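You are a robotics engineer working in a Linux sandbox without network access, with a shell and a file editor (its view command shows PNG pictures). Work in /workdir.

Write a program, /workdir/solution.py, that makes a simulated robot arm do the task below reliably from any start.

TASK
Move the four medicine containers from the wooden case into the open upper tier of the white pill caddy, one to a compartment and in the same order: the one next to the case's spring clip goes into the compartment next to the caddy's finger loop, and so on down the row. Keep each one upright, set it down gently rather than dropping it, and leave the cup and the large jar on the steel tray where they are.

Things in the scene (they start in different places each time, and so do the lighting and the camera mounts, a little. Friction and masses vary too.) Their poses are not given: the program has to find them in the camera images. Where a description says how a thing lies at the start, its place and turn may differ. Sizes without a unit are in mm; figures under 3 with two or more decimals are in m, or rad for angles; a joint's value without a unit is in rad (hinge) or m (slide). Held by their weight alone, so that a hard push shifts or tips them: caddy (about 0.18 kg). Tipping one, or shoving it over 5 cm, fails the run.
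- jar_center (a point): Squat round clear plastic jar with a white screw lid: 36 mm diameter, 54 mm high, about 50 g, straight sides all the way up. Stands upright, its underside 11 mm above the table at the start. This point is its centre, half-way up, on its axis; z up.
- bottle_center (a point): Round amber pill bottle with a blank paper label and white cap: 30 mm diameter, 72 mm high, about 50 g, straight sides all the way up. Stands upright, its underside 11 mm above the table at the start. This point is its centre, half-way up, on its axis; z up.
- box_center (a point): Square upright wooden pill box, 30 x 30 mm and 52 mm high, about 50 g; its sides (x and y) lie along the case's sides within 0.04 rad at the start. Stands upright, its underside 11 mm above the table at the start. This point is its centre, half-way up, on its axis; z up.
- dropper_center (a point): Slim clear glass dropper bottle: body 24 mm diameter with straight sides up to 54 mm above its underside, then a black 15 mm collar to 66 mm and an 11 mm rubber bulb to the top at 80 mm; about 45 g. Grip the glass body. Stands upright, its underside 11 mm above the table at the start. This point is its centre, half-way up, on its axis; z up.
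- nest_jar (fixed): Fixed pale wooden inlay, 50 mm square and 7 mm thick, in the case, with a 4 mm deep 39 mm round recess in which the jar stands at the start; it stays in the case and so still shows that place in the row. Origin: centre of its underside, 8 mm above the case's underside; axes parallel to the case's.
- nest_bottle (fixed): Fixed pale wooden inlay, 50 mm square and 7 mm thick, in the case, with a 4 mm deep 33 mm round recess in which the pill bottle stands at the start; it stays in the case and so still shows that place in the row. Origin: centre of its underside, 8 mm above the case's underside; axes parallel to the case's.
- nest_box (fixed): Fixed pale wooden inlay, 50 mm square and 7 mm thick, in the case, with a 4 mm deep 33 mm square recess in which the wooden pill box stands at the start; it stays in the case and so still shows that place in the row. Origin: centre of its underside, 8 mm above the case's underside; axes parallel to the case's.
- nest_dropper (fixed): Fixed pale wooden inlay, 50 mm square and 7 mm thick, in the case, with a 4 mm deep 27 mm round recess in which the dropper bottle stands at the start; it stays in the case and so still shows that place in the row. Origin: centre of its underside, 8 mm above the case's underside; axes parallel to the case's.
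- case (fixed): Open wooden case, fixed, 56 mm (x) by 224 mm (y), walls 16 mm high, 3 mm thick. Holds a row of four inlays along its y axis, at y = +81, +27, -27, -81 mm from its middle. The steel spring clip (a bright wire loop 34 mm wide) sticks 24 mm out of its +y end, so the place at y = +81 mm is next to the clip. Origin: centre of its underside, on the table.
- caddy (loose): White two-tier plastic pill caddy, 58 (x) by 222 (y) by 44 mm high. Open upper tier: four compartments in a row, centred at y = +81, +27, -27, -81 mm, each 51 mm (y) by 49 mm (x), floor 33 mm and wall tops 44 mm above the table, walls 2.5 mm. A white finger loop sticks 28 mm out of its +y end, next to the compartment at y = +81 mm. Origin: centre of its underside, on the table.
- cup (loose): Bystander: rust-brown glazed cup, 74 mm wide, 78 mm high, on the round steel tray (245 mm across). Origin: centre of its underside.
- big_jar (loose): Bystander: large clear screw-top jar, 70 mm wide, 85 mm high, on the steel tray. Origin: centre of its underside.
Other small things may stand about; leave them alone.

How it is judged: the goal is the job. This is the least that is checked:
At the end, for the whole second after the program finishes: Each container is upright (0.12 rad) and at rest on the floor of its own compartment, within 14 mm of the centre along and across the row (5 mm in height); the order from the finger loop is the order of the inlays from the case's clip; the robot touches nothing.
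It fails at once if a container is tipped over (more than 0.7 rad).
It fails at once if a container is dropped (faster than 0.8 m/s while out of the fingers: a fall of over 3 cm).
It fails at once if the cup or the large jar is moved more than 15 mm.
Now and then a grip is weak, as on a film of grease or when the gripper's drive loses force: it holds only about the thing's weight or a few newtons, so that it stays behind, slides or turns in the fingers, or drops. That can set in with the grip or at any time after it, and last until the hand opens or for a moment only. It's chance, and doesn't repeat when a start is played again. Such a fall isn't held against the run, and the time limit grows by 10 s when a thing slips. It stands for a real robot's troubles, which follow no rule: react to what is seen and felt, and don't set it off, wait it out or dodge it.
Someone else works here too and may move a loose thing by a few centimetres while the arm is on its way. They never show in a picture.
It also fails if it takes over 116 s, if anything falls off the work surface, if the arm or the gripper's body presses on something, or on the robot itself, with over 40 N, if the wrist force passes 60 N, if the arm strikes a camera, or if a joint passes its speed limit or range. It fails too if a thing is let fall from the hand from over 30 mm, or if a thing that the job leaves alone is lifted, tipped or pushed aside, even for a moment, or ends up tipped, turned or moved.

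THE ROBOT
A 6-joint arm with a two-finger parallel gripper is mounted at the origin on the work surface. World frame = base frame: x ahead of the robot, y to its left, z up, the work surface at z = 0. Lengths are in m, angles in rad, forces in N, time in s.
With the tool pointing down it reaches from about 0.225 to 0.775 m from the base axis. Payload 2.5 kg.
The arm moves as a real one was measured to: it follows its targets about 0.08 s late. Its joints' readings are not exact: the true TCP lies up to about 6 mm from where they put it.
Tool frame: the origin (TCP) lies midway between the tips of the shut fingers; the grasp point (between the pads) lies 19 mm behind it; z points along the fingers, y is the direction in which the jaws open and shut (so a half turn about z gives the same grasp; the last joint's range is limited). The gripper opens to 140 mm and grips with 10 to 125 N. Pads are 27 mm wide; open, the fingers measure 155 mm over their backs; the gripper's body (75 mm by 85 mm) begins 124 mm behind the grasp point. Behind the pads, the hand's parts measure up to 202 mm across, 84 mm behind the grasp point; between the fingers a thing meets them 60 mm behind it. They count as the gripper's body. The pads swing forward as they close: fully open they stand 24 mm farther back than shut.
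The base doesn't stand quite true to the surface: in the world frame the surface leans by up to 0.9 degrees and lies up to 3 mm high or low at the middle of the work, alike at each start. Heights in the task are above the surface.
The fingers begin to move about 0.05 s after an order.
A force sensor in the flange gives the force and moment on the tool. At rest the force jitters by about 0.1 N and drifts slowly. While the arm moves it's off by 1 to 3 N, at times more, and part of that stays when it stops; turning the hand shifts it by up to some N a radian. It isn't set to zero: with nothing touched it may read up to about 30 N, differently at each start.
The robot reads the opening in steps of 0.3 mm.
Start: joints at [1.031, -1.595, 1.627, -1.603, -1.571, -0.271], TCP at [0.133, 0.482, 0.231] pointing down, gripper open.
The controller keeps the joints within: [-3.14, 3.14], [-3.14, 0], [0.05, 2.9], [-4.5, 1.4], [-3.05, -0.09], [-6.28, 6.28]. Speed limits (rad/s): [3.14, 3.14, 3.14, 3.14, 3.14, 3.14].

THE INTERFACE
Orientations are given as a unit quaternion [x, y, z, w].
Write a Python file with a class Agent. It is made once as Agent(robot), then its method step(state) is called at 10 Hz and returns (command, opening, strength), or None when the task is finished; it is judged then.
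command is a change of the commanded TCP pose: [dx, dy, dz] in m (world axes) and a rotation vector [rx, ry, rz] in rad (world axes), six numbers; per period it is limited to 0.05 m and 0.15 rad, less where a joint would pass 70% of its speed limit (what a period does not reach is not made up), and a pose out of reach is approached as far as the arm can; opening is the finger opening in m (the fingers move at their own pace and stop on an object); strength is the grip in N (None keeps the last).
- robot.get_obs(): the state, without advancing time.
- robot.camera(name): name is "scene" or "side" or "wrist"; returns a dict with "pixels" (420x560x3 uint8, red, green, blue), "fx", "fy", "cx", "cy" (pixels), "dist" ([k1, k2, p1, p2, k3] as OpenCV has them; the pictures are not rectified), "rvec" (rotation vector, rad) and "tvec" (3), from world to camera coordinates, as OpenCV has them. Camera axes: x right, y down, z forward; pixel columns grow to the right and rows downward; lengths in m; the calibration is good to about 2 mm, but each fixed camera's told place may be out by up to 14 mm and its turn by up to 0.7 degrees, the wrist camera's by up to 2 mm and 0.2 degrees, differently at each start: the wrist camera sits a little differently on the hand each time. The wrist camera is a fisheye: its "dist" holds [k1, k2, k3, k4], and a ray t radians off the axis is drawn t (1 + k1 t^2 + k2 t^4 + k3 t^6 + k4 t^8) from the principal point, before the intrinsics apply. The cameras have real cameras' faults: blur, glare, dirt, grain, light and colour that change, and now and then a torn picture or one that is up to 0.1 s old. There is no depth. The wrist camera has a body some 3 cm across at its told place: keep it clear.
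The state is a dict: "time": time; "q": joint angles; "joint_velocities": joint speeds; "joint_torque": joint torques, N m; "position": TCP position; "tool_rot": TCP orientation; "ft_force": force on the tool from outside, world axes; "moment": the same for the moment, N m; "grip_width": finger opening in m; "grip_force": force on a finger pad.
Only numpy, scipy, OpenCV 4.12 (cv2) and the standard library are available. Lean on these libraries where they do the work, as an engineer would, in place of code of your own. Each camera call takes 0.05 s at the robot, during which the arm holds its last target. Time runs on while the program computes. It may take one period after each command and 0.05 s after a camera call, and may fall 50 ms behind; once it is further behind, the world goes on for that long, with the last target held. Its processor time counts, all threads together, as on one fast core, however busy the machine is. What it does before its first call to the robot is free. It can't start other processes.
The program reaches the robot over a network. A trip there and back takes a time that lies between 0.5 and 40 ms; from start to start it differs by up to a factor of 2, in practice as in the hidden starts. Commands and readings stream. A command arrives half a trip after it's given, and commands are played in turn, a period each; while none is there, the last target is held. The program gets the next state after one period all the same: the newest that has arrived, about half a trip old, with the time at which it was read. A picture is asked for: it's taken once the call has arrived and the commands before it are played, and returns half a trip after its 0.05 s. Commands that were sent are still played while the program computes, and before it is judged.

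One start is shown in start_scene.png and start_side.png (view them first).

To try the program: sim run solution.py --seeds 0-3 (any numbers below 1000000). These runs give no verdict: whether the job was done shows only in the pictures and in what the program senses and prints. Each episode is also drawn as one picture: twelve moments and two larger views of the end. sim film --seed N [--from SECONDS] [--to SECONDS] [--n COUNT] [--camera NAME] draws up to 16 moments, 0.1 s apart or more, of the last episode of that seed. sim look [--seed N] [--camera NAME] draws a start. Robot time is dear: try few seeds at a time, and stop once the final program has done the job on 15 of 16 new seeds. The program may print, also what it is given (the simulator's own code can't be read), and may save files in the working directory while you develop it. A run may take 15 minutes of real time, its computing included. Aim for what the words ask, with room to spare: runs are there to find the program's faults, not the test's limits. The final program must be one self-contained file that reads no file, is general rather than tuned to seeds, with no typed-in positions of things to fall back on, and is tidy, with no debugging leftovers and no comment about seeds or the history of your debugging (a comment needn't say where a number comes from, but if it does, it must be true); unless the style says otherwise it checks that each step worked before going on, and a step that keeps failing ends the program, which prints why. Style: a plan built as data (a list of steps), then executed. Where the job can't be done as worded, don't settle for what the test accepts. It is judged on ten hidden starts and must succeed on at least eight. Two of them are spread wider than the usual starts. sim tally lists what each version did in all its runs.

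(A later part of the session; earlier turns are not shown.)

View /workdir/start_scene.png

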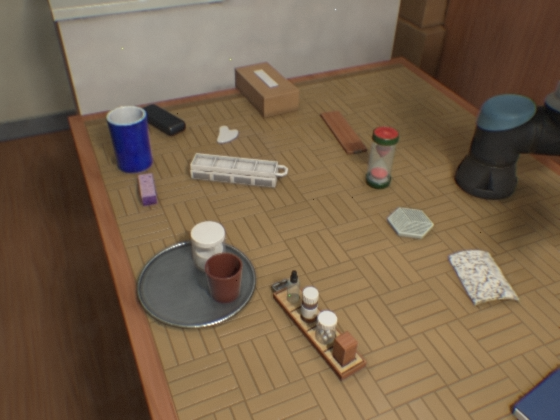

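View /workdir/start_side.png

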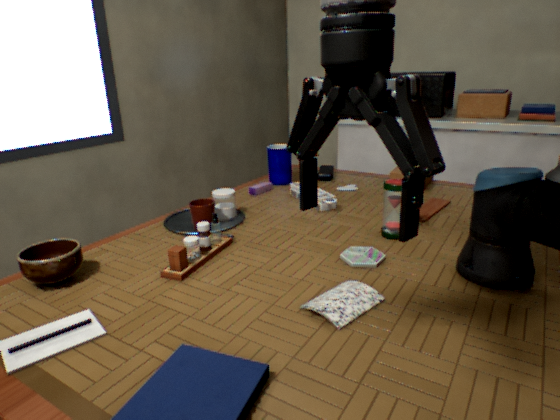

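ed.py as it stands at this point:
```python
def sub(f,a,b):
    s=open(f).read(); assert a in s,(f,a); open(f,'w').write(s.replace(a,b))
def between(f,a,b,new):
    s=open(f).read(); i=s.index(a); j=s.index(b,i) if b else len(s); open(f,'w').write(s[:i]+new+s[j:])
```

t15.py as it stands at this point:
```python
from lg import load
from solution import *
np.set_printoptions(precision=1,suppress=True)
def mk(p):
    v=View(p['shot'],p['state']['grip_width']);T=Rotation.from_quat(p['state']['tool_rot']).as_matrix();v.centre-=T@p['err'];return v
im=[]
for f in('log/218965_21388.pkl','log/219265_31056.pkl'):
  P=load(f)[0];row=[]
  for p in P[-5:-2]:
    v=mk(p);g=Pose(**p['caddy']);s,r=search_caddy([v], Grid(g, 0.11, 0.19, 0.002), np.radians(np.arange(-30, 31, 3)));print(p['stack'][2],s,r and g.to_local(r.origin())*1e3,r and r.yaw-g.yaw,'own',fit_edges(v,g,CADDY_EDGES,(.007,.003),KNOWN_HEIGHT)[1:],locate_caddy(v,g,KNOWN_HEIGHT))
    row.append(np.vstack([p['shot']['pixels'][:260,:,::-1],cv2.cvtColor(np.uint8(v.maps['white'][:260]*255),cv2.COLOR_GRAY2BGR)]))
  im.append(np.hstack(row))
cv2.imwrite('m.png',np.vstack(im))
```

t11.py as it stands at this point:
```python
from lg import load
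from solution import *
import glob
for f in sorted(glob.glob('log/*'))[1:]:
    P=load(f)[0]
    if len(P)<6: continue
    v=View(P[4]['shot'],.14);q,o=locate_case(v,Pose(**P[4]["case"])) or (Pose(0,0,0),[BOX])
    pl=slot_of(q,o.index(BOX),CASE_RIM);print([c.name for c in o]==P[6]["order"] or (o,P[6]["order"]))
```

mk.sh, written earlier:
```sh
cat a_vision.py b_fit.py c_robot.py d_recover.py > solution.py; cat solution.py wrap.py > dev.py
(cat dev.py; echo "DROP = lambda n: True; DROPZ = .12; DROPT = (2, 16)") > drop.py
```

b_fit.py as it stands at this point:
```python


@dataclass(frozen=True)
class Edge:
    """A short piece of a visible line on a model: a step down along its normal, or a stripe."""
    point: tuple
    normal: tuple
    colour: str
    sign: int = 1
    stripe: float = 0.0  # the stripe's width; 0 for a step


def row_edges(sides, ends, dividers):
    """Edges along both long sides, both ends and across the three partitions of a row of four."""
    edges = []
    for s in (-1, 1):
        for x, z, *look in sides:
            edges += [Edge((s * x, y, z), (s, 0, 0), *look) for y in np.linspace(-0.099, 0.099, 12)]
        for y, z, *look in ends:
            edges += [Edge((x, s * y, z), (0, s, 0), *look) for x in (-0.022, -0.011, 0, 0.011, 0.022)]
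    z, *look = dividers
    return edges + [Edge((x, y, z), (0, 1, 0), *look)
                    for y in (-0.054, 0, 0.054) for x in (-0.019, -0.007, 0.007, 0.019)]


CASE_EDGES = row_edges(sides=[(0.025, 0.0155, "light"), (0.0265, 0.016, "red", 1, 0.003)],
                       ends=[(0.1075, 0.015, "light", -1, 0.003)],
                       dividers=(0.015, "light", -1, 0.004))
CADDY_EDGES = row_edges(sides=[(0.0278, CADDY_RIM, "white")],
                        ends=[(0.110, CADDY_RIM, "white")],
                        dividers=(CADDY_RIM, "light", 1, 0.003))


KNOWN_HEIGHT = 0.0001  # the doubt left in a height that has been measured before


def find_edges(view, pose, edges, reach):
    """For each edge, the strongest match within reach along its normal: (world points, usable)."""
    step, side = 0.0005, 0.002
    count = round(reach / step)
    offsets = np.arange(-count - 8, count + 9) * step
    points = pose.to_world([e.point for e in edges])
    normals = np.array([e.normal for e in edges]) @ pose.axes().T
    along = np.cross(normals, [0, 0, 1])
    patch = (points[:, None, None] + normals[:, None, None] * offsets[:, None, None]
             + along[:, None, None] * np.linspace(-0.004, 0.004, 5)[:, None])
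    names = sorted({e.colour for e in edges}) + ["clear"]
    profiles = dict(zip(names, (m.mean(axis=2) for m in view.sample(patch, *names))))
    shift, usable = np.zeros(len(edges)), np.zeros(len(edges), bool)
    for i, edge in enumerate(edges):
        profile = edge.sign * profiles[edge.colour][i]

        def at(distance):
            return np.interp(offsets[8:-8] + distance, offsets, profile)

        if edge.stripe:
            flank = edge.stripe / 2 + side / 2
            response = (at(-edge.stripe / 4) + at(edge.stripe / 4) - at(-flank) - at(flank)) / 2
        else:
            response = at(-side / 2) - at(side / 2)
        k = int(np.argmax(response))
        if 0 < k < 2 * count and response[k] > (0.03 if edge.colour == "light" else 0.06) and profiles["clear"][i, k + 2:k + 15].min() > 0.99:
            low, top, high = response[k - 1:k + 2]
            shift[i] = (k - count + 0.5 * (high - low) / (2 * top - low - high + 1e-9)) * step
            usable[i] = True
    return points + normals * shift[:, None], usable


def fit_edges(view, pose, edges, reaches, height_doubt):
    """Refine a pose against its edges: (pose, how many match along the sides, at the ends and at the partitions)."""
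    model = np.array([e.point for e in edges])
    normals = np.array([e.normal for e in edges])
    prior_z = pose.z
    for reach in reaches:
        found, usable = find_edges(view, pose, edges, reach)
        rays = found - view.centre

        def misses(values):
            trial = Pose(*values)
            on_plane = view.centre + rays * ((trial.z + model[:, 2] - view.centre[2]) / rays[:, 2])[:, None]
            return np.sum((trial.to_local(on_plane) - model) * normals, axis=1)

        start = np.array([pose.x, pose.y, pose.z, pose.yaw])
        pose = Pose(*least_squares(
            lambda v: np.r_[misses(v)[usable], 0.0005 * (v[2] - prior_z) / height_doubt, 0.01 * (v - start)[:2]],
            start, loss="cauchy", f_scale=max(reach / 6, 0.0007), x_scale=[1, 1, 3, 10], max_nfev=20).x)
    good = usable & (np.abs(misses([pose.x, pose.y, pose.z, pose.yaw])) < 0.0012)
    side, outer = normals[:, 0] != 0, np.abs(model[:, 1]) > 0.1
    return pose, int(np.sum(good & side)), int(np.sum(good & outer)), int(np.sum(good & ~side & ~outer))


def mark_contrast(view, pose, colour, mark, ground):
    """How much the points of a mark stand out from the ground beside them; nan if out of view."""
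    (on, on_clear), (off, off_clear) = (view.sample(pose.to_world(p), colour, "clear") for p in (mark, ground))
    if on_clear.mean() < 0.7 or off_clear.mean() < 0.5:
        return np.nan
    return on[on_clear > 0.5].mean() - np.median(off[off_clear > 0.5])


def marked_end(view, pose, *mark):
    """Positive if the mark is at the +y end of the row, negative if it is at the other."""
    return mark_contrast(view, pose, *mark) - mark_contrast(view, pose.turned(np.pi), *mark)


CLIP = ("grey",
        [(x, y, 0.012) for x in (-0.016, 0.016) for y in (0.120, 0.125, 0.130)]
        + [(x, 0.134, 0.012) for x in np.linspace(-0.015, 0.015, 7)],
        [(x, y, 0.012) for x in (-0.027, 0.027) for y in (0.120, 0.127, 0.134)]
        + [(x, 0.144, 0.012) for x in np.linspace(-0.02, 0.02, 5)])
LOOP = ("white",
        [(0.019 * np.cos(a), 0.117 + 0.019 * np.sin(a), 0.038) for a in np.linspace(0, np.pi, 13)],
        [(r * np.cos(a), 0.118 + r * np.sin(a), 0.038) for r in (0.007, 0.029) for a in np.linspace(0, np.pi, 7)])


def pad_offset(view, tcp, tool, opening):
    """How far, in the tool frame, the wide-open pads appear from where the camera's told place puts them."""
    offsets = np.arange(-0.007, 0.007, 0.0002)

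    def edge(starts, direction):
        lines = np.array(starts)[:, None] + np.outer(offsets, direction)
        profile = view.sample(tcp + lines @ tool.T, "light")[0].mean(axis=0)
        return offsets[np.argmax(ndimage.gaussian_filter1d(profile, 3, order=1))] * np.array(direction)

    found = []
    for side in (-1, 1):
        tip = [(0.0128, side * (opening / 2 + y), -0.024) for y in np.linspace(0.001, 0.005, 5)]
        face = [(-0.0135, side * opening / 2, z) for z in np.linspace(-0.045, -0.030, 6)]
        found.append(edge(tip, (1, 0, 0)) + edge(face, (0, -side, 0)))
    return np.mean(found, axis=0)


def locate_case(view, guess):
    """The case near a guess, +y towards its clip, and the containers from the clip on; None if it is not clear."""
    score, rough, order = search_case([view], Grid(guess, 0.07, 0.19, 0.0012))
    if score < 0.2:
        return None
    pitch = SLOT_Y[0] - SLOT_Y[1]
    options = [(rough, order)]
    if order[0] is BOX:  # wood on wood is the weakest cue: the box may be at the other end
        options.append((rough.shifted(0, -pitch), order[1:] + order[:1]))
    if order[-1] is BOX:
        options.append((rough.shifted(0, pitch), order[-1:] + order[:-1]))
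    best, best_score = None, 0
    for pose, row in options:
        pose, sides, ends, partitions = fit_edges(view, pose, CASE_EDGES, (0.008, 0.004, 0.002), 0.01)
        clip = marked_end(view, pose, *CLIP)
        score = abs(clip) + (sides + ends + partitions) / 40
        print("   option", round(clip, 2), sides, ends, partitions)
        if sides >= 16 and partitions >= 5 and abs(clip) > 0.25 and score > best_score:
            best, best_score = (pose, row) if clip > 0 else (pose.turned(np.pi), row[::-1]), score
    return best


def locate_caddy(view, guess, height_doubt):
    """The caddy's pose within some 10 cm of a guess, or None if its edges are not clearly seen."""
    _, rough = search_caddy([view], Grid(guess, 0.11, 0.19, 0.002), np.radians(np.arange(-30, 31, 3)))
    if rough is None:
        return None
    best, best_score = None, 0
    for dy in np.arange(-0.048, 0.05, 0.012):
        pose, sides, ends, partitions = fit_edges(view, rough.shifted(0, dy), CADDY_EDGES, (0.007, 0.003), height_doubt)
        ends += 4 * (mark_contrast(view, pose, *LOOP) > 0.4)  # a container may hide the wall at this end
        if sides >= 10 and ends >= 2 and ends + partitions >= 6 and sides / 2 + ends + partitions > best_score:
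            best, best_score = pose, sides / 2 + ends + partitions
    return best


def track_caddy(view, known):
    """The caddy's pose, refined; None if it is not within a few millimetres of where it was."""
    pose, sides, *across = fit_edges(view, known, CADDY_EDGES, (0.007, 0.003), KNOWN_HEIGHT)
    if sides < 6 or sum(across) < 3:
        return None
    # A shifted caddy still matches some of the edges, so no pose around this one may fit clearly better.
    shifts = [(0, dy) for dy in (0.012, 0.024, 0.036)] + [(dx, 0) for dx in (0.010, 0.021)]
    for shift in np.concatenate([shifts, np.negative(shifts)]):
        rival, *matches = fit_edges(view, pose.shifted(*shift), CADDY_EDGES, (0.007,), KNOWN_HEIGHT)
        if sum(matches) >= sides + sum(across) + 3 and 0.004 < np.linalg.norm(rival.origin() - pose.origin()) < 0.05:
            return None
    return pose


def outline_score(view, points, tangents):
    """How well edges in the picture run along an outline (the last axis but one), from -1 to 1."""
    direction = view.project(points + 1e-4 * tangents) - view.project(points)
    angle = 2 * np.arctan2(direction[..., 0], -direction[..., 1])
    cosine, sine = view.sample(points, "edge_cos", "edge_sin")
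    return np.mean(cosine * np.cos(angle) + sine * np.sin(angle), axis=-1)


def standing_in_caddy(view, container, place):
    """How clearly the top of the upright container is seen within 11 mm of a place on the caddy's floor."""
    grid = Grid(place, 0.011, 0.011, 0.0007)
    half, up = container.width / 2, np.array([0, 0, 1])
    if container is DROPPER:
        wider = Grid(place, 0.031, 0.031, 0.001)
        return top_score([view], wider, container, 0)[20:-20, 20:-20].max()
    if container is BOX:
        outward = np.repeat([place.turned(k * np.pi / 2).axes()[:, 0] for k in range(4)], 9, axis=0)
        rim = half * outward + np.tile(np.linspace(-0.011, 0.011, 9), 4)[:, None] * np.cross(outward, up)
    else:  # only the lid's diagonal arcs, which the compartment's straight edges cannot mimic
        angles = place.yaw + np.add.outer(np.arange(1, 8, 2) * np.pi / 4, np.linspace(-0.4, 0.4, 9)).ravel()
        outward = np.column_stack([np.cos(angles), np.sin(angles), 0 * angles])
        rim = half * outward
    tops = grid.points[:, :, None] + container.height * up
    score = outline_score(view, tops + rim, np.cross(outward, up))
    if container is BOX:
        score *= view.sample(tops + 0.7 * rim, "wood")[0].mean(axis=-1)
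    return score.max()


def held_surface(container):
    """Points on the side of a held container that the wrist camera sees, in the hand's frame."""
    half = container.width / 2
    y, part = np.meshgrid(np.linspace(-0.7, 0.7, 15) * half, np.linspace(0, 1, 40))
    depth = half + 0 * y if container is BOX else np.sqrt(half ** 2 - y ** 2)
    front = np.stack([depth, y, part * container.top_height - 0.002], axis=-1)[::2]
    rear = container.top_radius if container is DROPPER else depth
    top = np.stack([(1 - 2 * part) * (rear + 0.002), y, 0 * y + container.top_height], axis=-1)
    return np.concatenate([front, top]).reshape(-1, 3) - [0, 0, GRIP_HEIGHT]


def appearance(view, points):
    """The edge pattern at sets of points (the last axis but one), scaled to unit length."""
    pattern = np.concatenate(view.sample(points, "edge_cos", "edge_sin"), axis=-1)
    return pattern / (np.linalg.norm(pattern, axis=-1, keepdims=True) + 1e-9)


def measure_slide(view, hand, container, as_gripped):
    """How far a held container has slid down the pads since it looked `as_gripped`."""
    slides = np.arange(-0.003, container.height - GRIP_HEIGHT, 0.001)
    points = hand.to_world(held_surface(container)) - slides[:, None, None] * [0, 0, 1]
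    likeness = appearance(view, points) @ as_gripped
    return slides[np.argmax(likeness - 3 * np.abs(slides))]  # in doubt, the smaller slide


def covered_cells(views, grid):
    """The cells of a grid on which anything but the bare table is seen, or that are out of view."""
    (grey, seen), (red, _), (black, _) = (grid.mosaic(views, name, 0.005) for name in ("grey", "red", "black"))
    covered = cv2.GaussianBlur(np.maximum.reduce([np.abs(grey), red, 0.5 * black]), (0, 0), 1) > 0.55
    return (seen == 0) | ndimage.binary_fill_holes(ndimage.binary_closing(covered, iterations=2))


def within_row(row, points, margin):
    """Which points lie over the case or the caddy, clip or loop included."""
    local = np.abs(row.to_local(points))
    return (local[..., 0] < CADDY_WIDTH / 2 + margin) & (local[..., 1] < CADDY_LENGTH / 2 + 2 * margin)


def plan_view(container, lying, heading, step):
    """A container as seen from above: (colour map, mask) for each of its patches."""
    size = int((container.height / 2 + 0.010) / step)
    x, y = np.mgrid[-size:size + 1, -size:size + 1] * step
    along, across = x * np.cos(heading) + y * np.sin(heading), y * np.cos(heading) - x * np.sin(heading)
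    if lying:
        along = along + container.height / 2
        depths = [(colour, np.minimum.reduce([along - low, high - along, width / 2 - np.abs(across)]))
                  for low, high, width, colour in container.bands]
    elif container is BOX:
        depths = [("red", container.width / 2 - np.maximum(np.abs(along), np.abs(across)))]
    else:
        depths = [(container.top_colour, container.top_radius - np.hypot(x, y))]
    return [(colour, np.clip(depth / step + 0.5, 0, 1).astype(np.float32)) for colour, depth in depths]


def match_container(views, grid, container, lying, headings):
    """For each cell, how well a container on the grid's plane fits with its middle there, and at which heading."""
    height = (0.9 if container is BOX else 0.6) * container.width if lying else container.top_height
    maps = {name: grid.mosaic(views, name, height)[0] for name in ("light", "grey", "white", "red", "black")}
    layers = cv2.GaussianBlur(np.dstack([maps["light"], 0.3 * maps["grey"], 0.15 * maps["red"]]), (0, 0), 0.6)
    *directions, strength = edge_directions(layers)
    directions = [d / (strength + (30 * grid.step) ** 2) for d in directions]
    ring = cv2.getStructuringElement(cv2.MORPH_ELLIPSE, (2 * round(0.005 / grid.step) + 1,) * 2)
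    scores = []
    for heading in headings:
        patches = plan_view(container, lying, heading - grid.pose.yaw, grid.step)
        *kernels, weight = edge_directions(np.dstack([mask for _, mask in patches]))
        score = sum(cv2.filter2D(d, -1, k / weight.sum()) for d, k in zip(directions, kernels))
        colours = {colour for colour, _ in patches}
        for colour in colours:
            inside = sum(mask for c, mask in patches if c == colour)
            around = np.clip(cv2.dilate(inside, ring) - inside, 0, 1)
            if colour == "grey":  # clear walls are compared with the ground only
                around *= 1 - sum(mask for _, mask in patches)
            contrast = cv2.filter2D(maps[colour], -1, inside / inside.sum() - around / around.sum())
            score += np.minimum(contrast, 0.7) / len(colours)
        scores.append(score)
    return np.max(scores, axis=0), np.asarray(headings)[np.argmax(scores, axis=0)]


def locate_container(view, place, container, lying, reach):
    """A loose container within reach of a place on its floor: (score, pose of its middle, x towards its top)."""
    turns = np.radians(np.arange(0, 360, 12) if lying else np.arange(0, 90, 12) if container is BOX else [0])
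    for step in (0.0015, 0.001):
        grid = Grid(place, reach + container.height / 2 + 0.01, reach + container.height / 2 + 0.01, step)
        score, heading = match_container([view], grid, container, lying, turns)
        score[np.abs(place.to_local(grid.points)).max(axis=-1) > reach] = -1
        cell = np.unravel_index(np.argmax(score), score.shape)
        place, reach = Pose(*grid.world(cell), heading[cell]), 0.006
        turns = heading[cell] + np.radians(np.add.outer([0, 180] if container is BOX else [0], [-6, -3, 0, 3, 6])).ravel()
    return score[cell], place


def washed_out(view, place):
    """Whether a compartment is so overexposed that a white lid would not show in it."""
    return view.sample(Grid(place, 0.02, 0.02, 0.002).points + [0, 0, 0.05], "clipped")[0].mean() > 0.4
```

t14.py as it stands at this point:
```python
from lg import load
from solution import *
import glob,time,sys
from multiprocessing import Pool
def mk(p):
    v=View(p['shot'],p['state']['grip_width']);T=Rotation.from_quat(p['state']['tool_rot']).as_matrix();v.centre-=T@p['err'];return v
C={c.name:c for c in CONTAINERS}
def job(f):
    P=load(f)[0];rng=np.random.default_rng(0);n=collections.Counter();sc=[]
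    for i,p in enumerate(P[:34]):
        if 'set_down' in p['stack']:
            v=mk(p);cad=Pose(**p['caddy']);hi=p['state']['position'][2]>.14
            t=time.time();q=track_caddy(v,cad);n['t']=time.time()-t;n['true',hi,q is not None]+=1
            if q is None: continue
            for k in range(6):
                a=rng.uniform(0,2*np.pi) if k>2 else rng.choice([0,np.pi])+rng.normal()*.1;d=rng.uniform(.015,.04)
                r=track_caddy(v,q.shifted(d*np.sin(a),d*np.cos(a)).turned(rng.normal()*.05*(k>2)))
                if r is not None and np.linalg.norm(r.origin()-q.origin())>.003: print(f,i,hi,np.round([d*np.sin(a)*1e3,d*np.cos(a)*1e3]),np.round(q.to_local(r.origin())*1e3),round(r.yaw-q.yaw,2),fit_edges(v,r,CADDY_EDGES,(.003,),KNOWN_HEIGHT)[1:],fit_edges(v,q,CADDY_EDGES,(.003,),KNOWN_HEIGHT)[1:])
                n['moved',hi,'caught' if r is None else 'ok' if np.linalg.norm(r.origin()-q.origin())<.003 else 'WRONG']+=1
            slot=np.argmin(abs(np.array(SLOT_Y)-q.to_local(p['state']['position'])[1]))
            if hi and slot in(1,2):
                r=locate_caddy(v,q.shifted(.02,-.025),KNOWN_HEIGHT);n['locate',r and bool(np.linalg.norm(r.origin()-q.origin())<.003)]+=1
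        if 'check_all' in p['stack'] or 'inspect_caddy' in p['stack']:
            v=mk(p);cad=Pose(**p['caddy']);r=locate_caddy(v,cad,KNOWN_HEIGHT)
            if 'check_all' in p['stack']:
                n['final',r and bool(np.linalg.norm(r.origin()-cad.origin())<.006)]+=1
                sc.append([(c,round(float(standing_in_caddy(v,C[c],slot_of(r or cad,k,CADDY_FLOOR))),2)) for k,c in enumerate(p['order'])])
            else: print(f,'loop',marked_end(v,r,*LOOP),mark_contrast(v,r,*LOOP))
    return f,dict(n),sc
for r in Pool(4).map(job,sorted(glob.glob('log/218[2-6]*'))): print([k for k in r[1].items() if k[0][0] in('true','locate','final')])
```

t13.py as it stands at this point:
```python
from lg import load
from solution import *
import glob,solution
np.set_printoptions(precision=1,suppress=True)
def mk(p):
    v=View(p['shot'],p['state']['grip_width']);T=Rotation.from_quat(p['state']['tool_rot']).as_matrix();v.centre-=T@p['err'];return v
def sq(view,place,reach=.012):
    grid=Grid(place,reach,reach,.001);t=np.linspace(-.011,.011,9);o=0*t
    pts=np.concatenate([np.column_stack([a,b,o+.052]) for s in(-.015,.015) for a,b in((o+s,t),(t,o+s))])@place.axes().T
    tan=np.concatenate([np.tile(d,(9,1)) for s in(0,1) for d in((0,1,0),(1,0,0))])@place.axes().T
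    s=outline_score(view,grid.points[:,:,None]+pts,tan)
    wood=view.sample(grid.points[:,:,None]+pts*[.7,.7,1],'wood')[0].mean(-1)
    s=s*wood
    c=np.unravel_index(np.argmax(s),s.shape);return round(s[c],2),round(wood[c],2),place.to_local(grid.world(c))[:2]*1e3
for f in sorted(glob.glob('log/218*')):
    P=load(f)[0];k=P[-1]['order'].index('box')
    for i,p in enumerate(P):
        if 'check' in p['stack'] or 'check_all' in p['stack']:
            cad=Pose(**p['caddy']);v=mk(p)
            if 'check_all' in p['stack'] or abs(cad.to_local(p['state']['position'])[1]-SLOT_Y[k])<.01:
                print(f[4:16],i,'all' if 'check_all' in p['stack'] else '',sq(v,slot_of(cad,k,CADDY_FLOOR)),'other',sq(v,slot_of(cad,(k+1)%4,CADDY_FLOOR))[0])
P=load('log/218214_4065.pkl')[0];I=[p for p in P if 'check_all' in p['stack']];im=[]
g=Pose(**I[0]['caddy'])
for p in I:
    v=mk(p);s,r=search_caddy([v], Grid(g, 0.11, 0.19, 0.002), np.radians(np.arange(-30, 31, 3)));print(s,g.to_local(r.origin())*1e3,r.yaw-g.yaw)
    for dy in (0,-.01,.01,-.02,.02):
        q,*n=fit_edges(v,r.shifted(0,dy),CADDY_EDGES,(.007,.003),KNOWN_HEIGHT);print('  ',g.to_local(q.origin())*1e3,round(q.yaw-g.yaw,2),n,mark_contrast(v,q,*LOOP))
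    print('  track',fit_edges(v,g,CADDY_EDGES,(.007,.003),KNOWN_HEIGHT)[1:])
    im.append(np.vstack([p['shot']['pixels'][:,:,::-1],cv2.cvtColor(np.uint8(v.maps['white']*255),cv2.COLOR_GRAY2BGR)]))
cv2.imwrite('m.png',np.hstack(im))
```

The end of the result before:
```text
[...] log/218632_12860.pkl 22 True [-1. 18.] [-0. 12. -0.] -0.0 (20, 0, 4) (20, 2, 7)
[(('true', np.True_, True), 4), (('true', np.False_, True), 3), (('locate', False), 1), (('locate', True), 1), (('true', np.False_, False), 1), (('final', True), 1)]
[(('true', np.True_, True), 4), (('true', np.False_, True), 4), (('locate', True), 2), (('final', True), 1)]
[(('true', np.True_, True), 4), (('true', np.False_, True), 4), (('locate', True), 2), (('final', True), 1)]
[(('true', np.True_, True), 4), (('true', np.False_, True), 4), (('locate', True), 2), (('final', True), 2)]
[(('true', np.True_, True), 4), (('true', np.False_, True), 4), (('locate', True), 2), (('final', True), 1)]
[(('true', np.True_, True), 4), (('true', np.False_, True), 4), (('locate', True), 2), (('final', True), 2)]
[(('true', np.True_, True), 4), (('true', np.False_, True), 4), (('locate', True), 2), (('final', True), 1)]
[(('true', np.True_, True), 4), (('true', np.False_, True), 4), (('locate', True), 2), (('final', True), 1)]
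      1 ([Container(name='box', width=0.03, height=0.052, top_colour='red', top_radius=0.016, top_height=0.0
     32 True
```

```bash
cd /workdir; python3 - <<'E'
from ed import *
between('b_fit.py','def locate_caddy','    # A shifted','''def shift_along_rims(view, pose):
    """The shift along its row at which the caddy's length best covers the two white rims that are seen."""
    ys = np.arange(-110, 111) * 0.002
    points = [[(side * x, y, CADDY_RIM) for y in ys] for x in (0.0262, 0.032) for side in (-1, 1)]
    white, clear = view.sample(pose.to_world(points), "white", "clear")
    seen = clear.min(axis=0) > 0.99
    contrast = (white[:2].mean(axis=0) - white[2:].mean(axis=0)) * seen
    votes = (contrast - 0.25 * np.percentile(contrast, 90)) * seen
    cover = np.convolve(votes, np.ones(111), "same")
    return ys[np.argmax(cover - np.abs(ys) * cover.max() * 0.2)]  # in doubt, the smaller shift


def locate_caddy(view, guess, height_doubt):
    """The caddy's pose within some 10 cm of a guess, or None if its edges are not clearly seen."""
    _, pose = search_caddy([view], Grid(guess, 0.11, 0.19, 0.002), np.radians(np.arange(-30, 31, 3)))
    if pose is None:
        return None
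    pose = fit_edges(view, pose, CADDY_SIDES, (0.009, 0.004), KNOWN_HEIGHT)[0]
    pose = pose.shifted(0, shift_along_rims(view, pose))
    pose, sides, ends, partitions = fit_edges(view, pose, CADDY_EDGES, (0.007, 0.003), height_doubt)
    ends += 4 * (mark_contrast(view, pose, *LOOP) > 0.4)  # a container may hide the wall at this end
    return pose if sides >= 8 and ends >= 2 and ends + partitions >= 5 else None


def track_caddy(view, known):
    """The caddy's pose, refined; None if it is not within a few millimetres of where it was."""
    pose, sides, *across = fit_edges(view, known, CADDY_EDGES, (0.007, 0.003), KNOWN_HEIGHT)
    if sides < 6 or sum(across) < 3 or abs(shift_along_rims(view, pose)) > 0.007:
        return None
''')
sub('b_fit.py','''dividers=(CADDY_RIM, "light", 1, 0.003))
''','''dividers=(CADDY_RIM, "light", 1, 0.003))
CADDY_SIDES = [edge for edge in CADDY_EDGES if edge.normal[0]]
''')
sub('t14.py',"sorted(glob.glob('log/218[2-6]*'))","sorted(glob.glob('log/218*'))")
sub('t14.py',"print([k for k in r[1].items() if k[0][0] in('true','locate','final')])","print(r[0],[k for k in r[1].items() if k[0][0] in('true','locate','final') and not k[0][-1]])")
sub('t14.py',"r=locate_caddy(v,cad,KNOWN_HEIGHT)\n            if 'check","r=locate_caddy(v,cad,KNOWN_HEIGHT if 'check_all' in p['stack'] else .01)\n            if 'check")
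sub('t14.py',"print(f,'loop',marked_end(v,r,*LOOP),mark_contrast(v,r,*LOOP))","print(f,'loop',r and marked_end(v,r,*LOOP),r and round((r.z-P[i+1]['caddy']['z'])*1e3,1))")
E
sh mk.sh; python3 t15.py; python3 t14.py; python3 t11.py | grep -v option | grep -n -v True | cut -c1-60;ls log | sed -n '2,$p' | cat -n | sed -n 10,18p
```

```text
set_down 0.30868446826934814 [20.7  5.9  0. ] -0.10471975511965947 own (2, 0, 0) None
refind_caddy 0.36552682518959045 [20.7  5.9  0. ] -0.10471975511965947 own (2, 1, 1) Pose(x=np.float64(0.43755009208247053), y=np.float64(0.2915752487045484), z=np.float64(0.006040898991181983), yaw=np.float64(-1.0009531377517742))
refind_caddy 0.39140409231185913 [20.7  5.9  0. ] -0.10471975511965947 own (3, 0, 2) Pose(x=np.float64(0.43779199213871794), y=np.float64(0.2914025261314325), z=np.float64(0.0060490983164018216), yaw=np.float64(-1.0135360055652536))
set_down 0.06898025423288345 [ 140. -122.    0.] 0.0 own (8, 1, 2) None
refind_caddy 0.31158336997032166 [ -0. -48.   0.] 0.0 own (16, 5, 5) Pose(x=np.float64(0.3977637051267988), y=np.float64(0.21146409548377912), z=np.float64(0.007712785535495686), yaw=np.float64(-2.581974676682149))
refind_caddy 0.44571757316589355 [ -0. -56.   0.] 0.0 own (16, 5, 6) Pose(x=np.float64(0.398048030110928), y=np.float64(0.21140075201438144), z=np.float64(0.00771903417175583), yaw=np.float64(-2.579846710930132))
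log/218489_7542.pkl loop 0.99206597 -0.0
log/218637_13023.pkl loop 0.9841608 0.0
log/218965_21388.pkl loop -0.9916576 0.0
log/218214_4065.pkl loop -0.85210264 0.2
log/218489_7546.pkl loop 0.9976951 -0.0
log/218964_21386.pkl loop -0.996954 -0.0
log/218964_21386.pkl 8 False [  3. -37.] [ -0. -46.  -0.] 0.0 (18, 0, 9) (18, 0, 12)
log/218489_7543.pkl loop -0.9985003 -0.0
log/218632_12860.pkl loop 0.9795406 -0.0
log/218632_12860.pkl 8 False [  3. -37.] [ -0. -40.  -0.] 0.0 (14, 0, 8) (16, 0, 8)
log/218964_21389.pkl loop 0.99951345 0.0
log/218489_7545.pkl loop 0.99219203 0.0
log/218640_13125.pkl loop -0.96686614 0.6
log/218965_21383.pkl loop 0.98877805 -0.0
log/218965_21383.pkl 19 False [  3. -23.] [  0. -15.  -0.] 0.0 (16, 0, 4) (16, 0, 7)
log/218214_4065.pkl [(('true', np.False_, False), 1)]
log/218489_7542.pkl []
log/218489_7543.pkl []
log/218489_7545.pkl []
log/218489_7546.pkl []
log/218632_12860.pkl []
log/218637_13023.pkl []
log/218640_13125.pkl []
log/218964_21386.pkl [(('true', np.True_, False), 1)]
log/218964_21389.pkl [(('true', np.False_, False), 1), (('true', np.True_, False), 1)]
log/218965_21383.pkl [(('true', np.True_, False), 1)]
log/218965_21388.pkl [(('true', np.True_, False), 1)]
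13:([Container(name='box', width=0.03, height=0.052, top_col
    10	216021_31694.pkl
    11	216069_3313.pkl
    12	216069_3345.pkl
    13	216582_13222.pkl
    14	216583_13223.pkl
    15	216583_13226.pkl
    16	217406_25115.pkl
    17	217726_28509.pkl
    18	217726_28510.pkl
```

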